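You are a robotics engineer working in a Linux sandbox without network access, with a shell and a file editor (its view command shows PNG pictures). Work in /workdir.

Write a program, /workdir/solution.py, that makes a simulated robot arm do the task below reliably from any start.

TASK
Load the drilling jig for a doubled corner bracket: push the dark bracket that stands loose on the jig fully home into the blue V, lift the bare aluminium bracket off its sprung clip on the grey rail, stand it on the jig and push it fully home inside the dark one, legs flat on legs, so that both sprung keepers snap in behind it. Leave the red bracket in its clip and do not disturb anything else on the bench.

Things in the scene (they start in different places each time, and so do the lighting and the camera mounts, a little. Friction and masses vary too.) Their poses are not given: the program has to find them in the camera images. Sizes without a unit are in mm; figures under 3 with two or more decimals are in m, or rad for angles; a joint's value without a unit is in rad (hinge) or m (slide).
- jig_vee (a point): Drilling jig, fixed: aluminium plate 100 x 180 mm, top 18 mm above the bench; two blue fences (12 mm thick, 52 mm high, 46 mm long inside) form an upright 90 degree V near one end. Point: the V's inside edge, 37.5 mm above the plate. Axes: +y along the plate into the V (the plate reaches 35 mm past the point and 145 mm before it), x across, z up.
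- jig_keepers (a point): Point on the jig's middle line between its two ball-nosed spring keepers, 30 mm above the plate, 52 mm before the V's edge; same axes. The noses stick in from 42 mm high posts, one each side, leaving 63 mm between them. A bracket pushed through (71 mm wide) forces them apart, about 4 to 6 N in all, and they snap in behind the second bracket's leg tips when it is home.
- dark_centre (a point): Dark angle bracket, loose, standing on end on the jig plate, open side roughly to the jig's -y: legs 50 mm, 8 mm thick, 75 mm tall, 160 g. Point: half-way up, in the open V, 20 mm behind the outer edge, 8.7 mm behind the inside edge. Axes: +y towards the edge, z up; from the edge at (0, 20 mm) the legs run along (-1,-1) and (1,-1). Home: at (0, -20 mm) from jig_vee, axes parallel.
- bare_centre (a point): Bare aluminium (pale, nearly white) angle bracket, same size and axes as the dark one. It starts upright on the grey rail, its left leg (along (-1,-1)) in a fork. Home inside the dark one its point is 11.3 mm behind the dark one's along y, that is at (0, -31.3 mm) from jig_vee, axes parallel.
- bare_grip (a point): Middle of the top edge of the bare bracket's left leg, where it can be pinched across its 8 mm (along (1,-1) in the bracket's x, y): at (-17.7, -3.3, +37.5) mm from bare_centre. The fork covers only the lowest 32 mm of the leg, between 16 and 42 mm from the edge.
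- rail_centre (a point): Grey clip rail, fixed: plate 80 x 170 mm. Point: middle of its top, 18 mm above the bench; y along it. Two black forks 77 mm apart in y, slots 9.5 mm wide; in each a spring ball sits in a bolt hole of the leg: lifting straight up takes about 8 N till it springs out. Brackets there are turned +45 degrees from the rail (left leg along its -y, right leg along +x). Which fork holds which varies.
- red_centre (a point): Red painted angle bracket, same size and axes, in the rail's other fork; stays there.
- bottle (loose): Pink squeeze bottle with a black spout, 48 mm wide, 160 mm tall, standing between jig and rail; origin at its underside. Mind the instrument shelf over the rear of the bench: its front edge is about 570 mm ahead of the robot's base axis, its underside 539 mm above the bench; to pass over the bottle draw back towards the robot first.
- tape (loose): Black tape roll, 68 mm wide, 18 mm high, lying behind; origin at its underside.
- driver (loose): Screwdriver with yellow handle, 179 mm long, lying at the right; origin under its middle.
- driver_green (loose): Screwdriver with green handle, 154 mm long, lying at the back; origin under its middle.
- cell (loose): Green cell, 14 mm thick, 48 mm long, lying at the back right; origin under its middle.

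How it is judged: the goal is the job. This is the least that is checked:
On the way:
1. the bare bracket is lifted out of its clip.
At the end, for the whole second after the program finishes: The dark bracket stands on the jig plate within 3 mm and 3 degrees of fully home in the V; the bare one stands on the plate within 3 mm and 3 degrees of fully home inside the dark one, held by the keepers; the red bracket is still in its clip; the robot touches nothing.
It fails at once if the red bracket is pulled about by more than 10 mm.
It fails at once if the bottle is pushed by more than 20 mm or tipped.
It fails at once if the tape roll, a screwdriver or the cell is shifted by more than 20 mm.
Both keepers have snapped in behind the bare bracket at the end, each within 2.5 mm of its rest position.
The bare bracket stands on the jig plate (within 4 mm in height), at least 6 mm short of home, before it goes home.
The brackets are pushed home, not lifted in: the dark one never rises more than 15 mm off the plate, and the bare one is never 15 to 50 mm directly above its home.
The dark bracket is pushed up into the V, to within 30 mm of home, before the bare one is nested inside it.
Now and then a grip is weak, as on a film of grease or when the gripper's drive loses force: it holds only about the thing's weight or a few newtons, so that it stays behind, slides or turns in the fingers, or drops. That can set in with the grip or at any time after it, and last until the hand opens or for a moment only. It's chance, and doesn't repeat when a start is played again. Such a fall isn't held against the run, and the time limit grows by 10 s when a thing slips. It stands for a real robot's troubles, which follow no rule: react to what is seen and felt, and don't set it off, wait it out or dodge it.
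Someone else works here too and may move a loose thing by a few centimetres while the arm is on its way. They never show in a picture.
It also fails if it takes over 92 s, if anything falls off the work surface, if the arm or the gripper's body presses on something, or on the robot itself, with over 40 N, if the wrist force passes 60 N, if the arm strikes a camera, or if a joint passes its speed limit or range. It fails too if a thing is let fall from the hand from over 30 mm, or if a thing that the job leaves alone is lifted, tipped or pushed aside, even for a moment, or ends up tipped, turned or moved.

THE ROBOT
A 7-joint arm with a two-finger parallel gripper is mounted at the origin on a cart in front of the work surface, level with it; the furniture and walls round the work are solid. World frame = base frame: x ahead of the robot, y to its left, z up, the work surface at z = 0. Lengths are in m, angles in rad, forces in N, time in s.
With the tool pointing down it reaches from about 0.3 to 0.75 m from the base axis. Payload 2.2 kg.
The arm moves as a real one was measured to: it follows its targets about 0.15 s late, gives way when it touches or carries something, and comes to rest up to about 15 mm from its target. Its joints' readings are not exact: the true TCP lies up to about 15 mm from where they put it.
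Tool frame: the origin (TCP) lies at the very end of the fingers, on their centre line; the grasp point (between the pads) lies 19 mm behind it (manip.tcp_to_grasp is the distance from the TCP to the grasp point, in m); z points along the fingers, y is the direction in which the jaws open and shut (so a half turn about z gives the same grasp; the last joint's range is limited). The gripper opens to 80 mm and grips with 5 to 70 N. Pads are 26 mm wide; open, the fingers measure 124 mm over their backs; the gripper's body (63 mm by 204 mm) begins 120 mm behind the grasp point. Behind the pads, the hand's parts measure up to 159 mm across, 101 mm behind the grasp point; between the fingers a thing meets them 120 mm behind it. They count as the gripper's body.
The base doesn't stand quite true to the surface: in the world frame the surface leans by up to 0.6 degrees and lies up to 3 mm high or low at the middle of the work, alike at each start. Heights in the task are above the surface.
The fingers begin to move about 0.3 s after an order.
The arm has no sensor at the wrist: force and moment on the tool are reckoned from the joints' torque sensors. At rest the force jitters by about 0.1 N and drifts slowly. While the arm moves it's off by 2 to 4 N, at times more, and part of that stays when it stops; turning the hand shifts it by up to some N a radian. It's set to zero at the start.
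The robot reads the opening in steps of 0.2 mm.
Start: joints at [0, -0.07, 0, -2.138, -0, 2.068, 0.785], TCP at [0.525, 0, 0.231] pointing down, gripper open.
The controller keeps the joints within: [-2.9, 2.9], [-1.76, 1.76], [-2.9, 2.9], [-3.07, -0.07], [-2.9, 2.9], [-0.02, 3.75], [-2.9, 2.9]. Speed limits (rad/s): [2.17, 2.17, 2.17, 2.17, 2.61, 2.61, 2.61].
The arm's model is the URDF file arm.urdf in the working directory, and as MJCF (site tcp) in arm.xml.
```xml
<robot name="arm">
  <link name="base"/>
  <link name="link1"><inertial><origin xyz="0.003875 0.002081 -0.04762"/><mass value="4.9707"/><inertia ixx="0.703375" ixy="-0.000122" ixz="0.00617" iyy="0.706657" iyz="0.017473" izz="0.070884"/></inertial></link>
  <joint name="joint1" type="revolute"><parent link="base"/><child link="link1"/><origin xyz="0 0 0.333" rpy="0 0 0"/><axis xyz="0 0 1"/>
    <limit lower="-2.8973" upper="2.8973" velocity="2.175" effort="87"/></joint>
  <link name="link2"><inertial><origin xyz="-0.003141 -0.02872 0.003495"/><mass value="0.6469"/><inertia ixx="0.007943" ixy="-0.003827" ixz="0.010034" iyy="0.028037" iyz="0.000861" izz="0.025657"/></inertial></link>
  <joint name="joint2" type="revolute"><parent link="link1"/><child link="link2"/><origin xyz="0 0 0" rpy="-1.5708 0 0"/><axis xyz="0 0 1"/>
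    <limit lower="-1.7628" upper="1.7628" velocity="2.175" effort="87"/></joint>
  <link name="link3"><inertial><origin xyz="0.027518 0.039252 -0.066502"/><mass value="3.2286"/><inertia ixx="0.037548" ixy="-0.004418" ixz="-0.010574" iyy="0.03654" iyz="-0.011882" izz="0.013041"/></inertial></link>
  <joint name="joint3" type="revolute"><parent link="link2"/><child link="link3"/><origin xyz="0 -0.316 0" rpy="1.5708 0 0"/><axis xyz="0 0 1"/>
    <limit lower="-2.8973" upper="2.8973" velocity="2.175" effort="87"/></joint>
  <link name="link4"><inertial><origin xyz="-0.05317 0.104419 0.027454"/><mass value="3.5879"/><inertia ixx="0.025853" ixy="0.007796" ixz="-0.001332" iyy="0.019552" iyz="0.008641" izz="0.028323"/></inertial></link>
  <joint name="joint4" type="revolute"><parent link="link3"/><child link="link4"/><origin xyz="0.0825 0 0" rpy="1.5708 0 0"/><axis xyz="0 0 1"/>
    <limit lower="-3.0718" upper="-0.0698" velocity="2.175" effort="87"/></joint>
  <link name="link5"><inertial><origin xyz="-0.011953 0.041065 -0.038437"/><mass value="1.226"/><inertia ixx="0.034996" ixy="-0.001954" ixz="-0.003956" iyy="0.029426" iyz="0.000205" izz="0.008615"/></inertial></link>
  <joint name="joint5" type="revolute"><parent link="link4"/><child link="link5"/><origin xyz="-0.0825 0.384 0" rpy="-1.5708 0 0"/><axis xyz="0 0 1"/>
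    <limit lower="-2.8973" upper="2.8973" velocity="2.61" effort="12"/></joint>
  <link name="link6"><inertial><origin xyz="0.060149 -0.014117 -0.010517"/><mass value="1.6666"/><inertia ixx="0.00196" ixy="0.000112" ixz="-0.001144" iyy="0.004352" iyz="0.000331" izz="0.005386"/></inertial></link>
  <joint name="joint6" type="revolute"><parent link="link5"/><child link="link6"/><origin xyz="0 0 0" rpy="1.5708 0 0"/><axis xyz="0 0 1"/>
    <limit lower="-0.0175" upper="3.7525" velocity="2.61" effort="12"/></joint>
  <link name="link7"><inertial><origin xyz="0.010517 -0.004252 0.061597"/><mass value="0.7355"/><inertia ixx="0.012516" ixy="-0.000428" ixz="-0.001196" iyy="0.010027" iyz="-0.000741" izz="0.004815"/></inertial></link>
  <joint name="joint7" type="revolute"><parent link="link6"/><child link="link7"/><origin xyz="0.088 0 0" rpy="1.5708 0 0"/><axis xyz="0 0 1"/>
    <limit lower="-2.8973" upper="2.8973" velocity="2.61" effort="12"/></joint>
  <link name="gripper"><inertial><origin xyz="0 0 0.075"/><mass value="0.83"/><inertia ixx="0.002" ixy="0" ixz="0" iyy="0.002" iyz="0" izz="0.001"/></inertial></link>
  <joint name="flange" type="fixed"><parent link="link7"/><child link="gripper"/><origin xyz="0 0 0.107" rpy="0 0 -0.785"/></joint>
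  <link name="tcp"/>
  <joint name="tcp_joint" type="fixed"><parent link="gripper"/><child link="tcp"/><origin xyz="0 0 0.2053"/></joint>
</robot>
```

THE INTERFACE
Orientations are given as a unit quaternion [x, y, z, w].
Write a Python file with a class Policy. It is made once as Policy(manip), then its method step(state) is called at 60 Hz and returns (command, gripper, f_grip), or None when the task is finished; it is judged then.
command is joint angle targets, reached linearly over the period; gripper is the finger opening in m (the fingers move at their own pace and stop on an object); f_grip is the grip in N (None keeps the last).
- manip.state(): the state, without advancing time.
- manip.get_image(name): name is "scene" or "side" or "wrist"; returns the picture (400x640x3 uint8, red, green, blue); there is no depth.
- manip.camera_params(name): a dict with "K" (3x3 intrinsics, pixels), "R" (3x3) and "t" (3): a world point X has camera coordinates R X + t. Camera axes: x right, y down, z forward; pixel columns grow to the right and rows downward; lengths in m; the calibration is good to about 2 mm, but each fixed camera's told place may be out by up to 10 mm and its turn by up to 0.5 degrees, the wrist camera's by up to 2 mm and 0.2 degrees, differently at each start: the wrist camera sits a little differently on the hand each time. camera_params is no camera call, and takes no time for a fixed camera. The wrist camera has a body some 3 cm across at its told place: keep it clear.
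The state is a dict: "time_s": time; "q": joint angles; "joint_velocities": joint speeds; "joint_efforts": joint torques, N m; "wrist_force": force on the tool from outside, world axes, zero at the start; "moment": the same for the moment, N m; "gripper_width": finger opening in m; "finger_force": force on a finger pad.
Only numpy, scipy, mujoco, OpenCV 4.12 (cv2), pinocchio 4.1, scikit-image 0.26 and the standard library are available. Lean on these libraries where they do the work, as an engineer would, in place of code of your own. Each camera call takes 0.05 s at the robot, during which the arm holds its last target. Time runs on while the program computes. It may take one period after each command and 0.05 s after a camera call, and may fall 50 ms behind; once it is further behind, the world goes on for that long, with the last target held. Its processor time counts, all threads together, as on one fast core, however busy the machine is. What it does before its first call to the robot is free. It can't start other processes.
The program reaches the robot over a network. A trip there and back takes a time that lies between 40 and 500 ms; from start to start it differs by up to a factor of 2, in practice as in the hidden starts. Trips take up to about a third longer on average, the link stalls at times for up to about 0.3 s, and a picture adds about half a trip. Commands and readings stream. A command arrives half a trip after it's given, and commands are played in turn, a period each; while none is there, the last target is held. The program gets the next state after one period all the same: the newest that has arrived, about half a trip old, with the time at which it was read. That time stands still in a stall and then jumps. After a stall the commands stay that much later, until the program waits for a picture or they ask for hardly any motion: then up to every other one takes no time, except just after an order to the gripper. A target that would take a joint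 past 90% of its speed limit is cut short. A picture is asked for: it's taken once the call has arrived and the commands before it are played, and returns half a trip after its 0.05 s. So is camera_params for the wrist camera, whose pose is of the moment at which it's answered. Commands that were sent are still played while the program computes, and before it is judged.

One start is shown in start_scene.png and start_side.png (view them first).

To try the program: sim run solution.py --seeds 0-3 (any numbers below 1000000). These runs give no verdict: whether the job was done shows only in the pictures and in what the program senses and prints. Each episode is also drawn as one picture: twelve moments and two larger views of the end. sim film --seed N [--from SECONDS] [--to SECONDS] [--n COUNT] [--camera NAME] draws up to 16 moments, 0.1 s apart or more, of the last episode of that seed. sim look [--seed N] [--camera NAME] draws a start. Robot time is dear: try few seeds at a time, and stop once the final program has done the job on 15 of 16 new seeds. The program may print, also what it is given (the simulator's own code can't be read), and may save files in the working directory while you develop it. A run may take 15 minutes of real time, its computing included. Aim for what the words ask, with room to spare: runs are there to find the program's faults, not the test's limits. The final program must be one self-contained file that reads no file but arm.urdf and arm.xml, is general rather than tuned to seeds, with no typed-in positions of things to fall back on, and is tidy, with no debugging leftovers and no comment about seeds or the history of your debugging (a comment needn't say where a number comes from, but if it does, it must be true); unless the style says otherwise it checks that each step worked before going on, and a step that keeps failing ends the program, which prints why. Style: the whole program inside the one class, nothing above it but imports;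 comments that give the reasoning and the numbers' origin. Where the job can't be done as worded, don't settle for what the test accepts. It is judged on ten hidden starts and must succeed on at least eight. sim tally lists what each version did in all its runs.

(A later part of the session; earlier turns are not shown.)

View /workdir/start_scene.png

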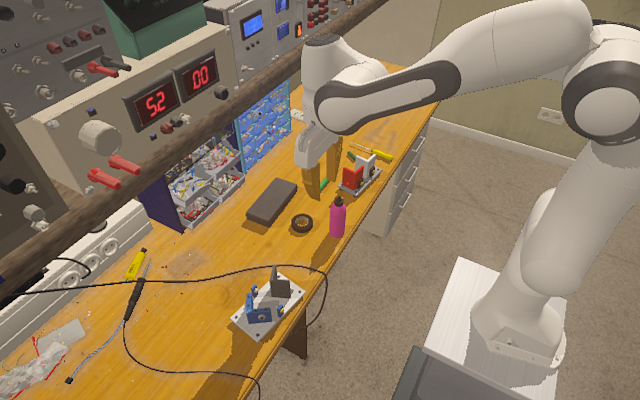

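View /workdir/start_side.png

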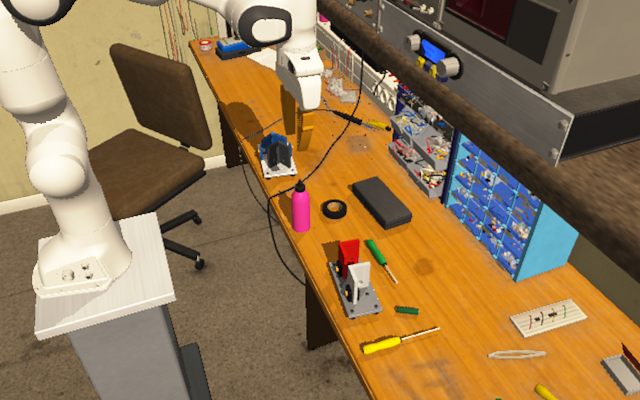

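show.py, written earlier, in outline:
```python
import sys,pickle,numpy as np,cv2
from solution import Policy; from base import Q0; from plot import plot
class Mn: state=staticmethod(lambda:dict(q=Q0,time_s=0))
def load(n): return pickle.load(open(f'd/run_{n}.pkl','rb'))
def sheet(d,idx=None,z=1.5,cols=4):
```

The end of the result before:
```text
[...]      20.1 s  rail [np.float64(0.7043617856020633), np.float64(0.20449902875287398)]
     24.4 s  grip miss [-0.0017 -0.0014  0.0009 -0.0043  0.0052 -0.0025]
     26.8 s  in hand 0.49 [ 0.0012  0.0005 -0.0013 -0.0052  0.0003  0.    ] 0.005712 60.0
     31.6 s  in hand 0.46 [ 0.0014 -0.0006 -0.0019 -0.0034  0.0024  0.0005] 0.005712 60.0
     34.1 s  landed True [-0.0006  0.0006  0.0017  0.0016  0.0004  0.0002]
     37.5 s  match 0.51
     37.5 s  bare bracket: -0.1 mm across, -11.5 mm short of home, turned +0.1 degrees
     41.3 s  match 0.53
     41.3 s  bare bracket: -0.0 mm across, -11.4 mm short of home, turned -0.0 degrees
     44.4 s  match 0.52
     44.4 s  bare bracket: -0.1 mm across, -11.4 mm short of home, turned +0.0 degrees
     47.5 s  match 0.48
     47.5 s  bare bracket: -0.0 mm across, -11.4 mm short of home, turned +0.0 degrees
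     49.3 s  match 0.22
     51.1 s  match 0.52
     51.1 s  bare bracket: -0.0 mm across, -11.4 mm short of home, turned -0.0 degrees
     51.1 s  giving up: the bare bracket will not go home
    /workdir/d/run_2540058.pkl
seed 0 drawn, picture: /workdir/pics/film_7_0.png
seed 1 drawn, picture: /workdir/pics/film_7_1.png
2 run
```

```bash
cd /workdir; python show.py 2541566 0 43; python -c "
from show import *
sheet(load(2541566),range(6,15),cols=5)"
```

View /workdir/m.png

View /workdir/m1.png

```text
11
```

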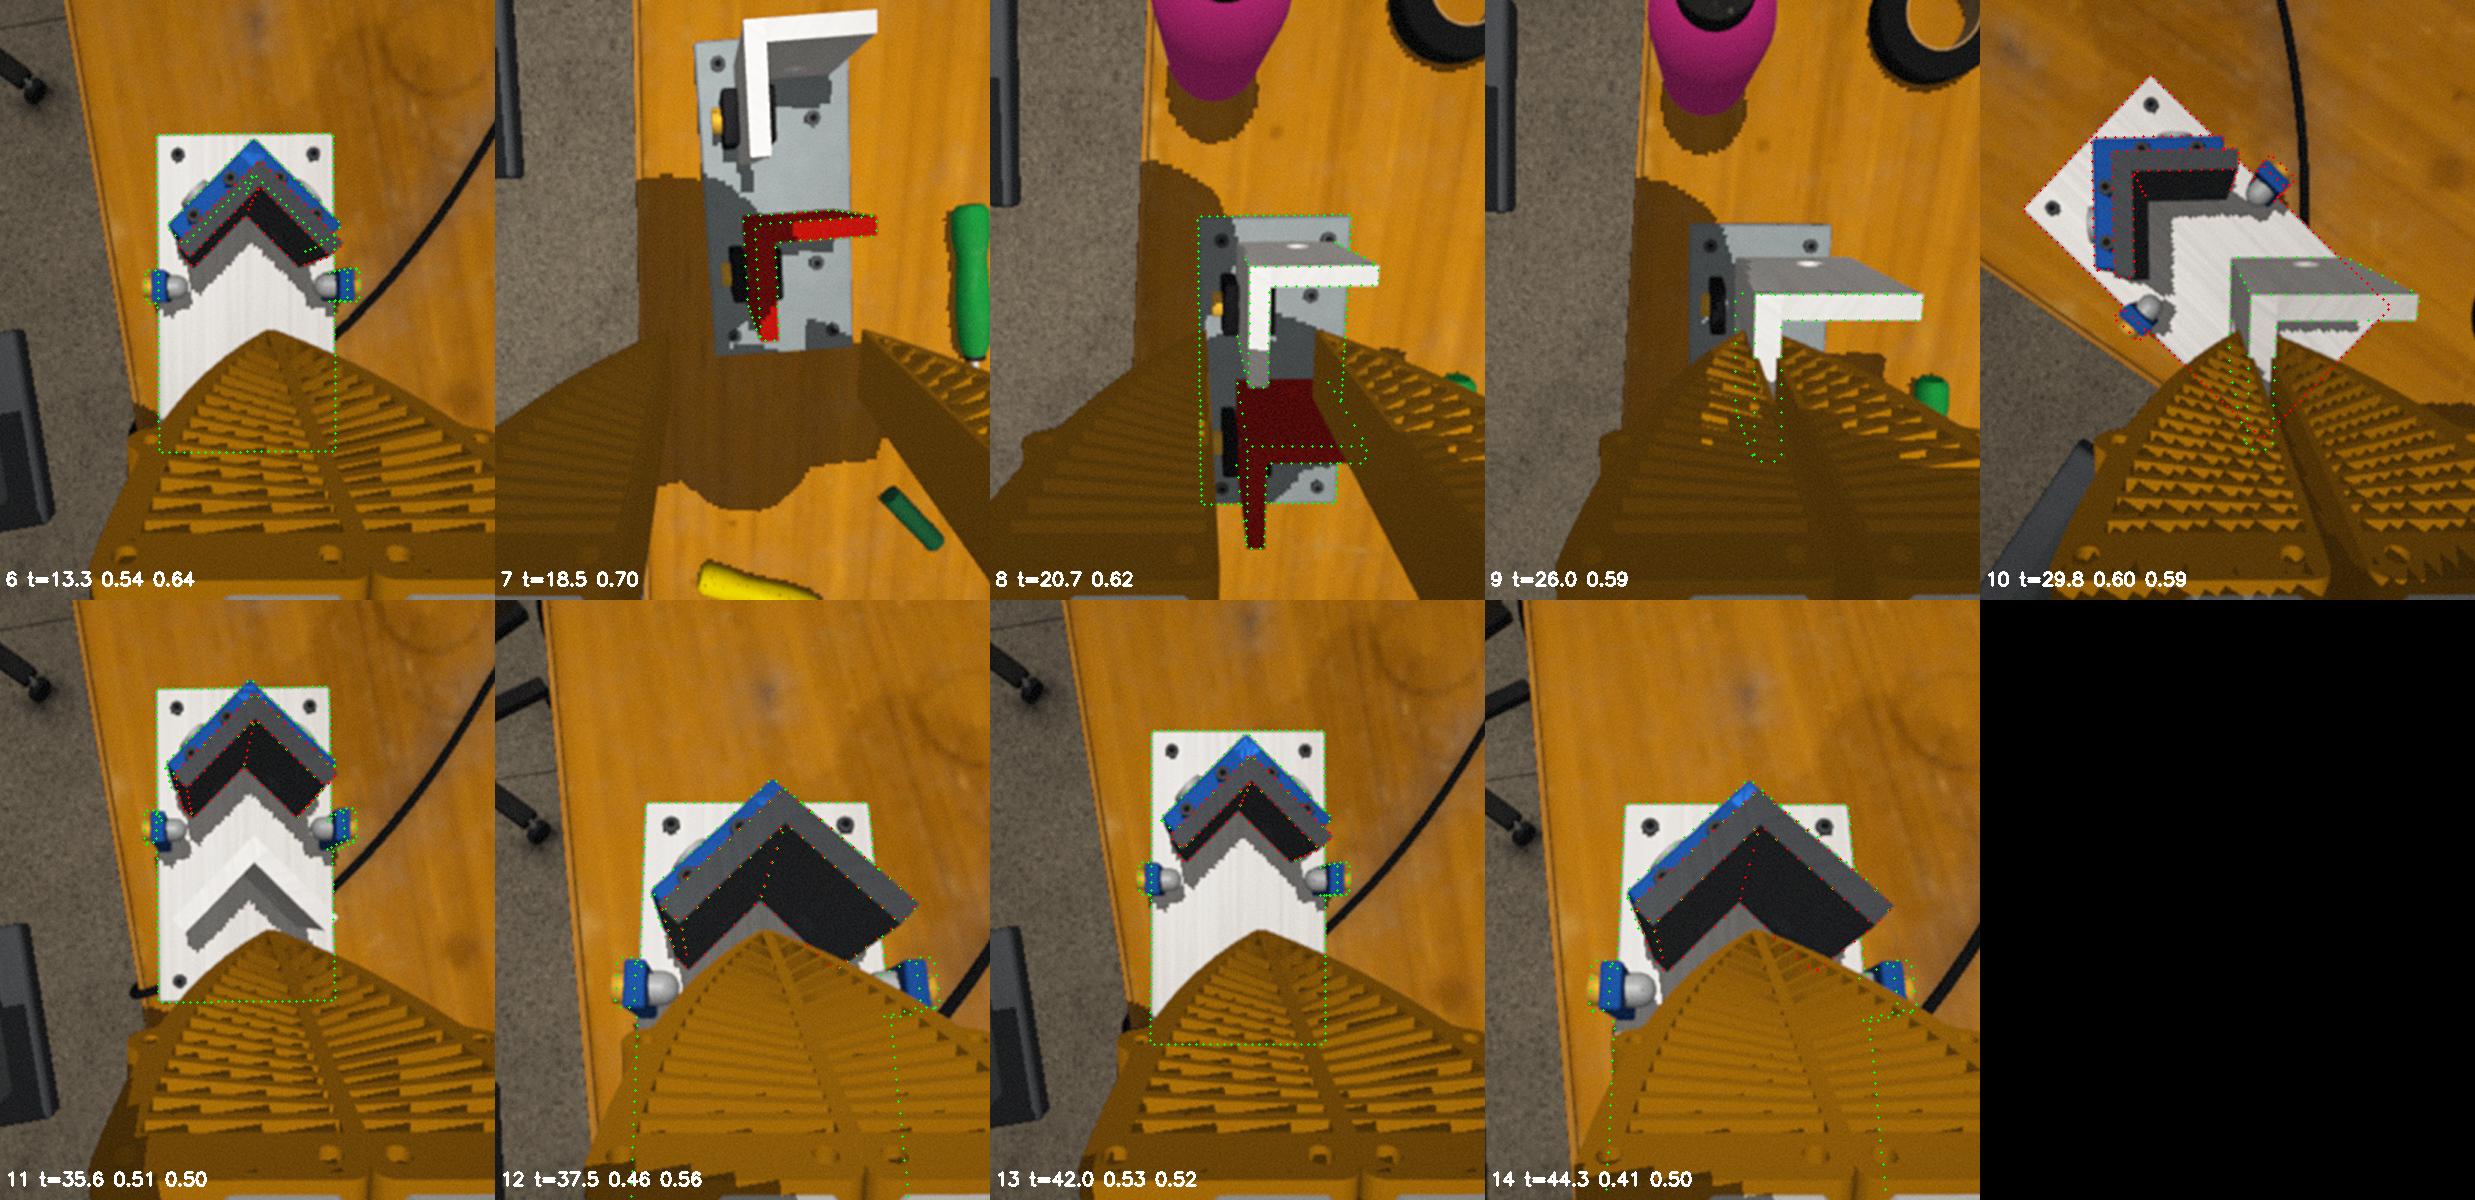

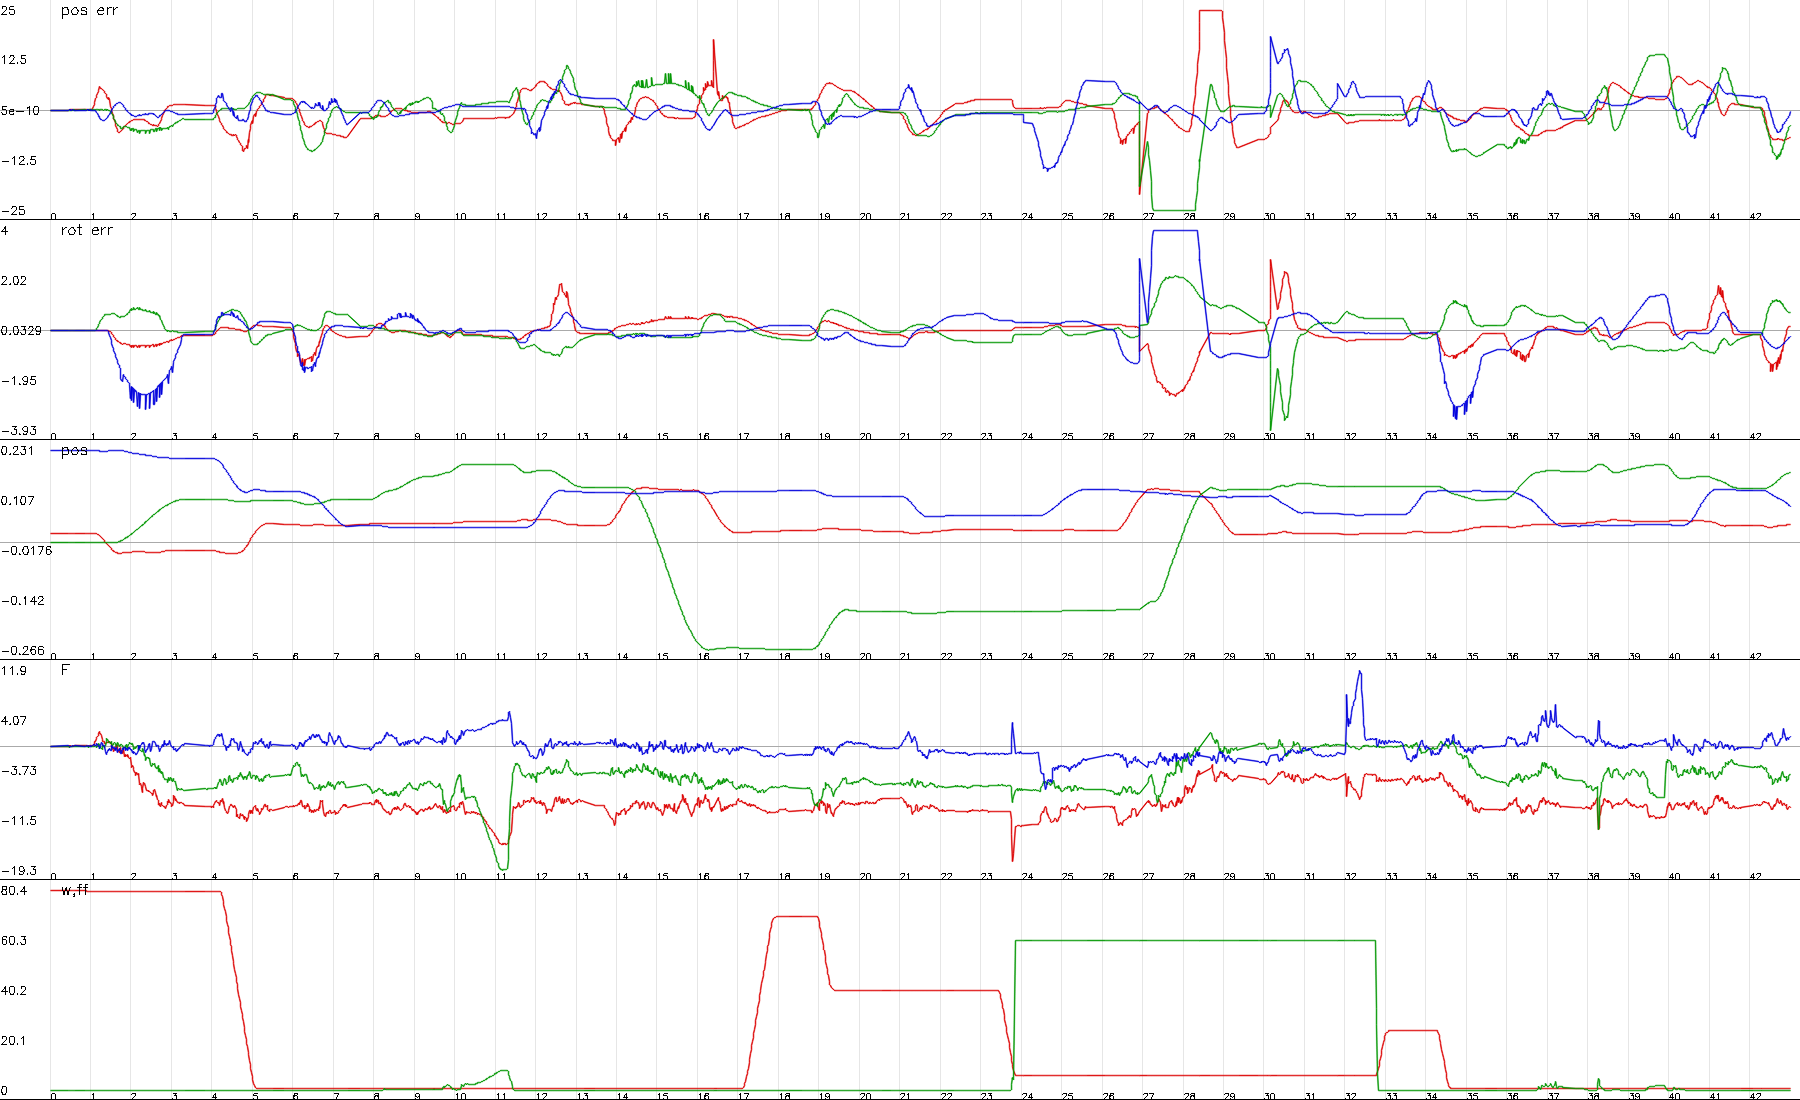

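```bash
cd /workdir; python show.py 2540058 0 43; python -c "
from show import *
sheet(load(2540058),range(6,16),cols=5)"; sim film --seed 0 --from 35 --to 39 --n 12 --camera wrist
```

View /workdir/m.png

View /workdir/pics/film_7_0.png

```text
11
picture: /workdir/pics/part_0_0.png
```

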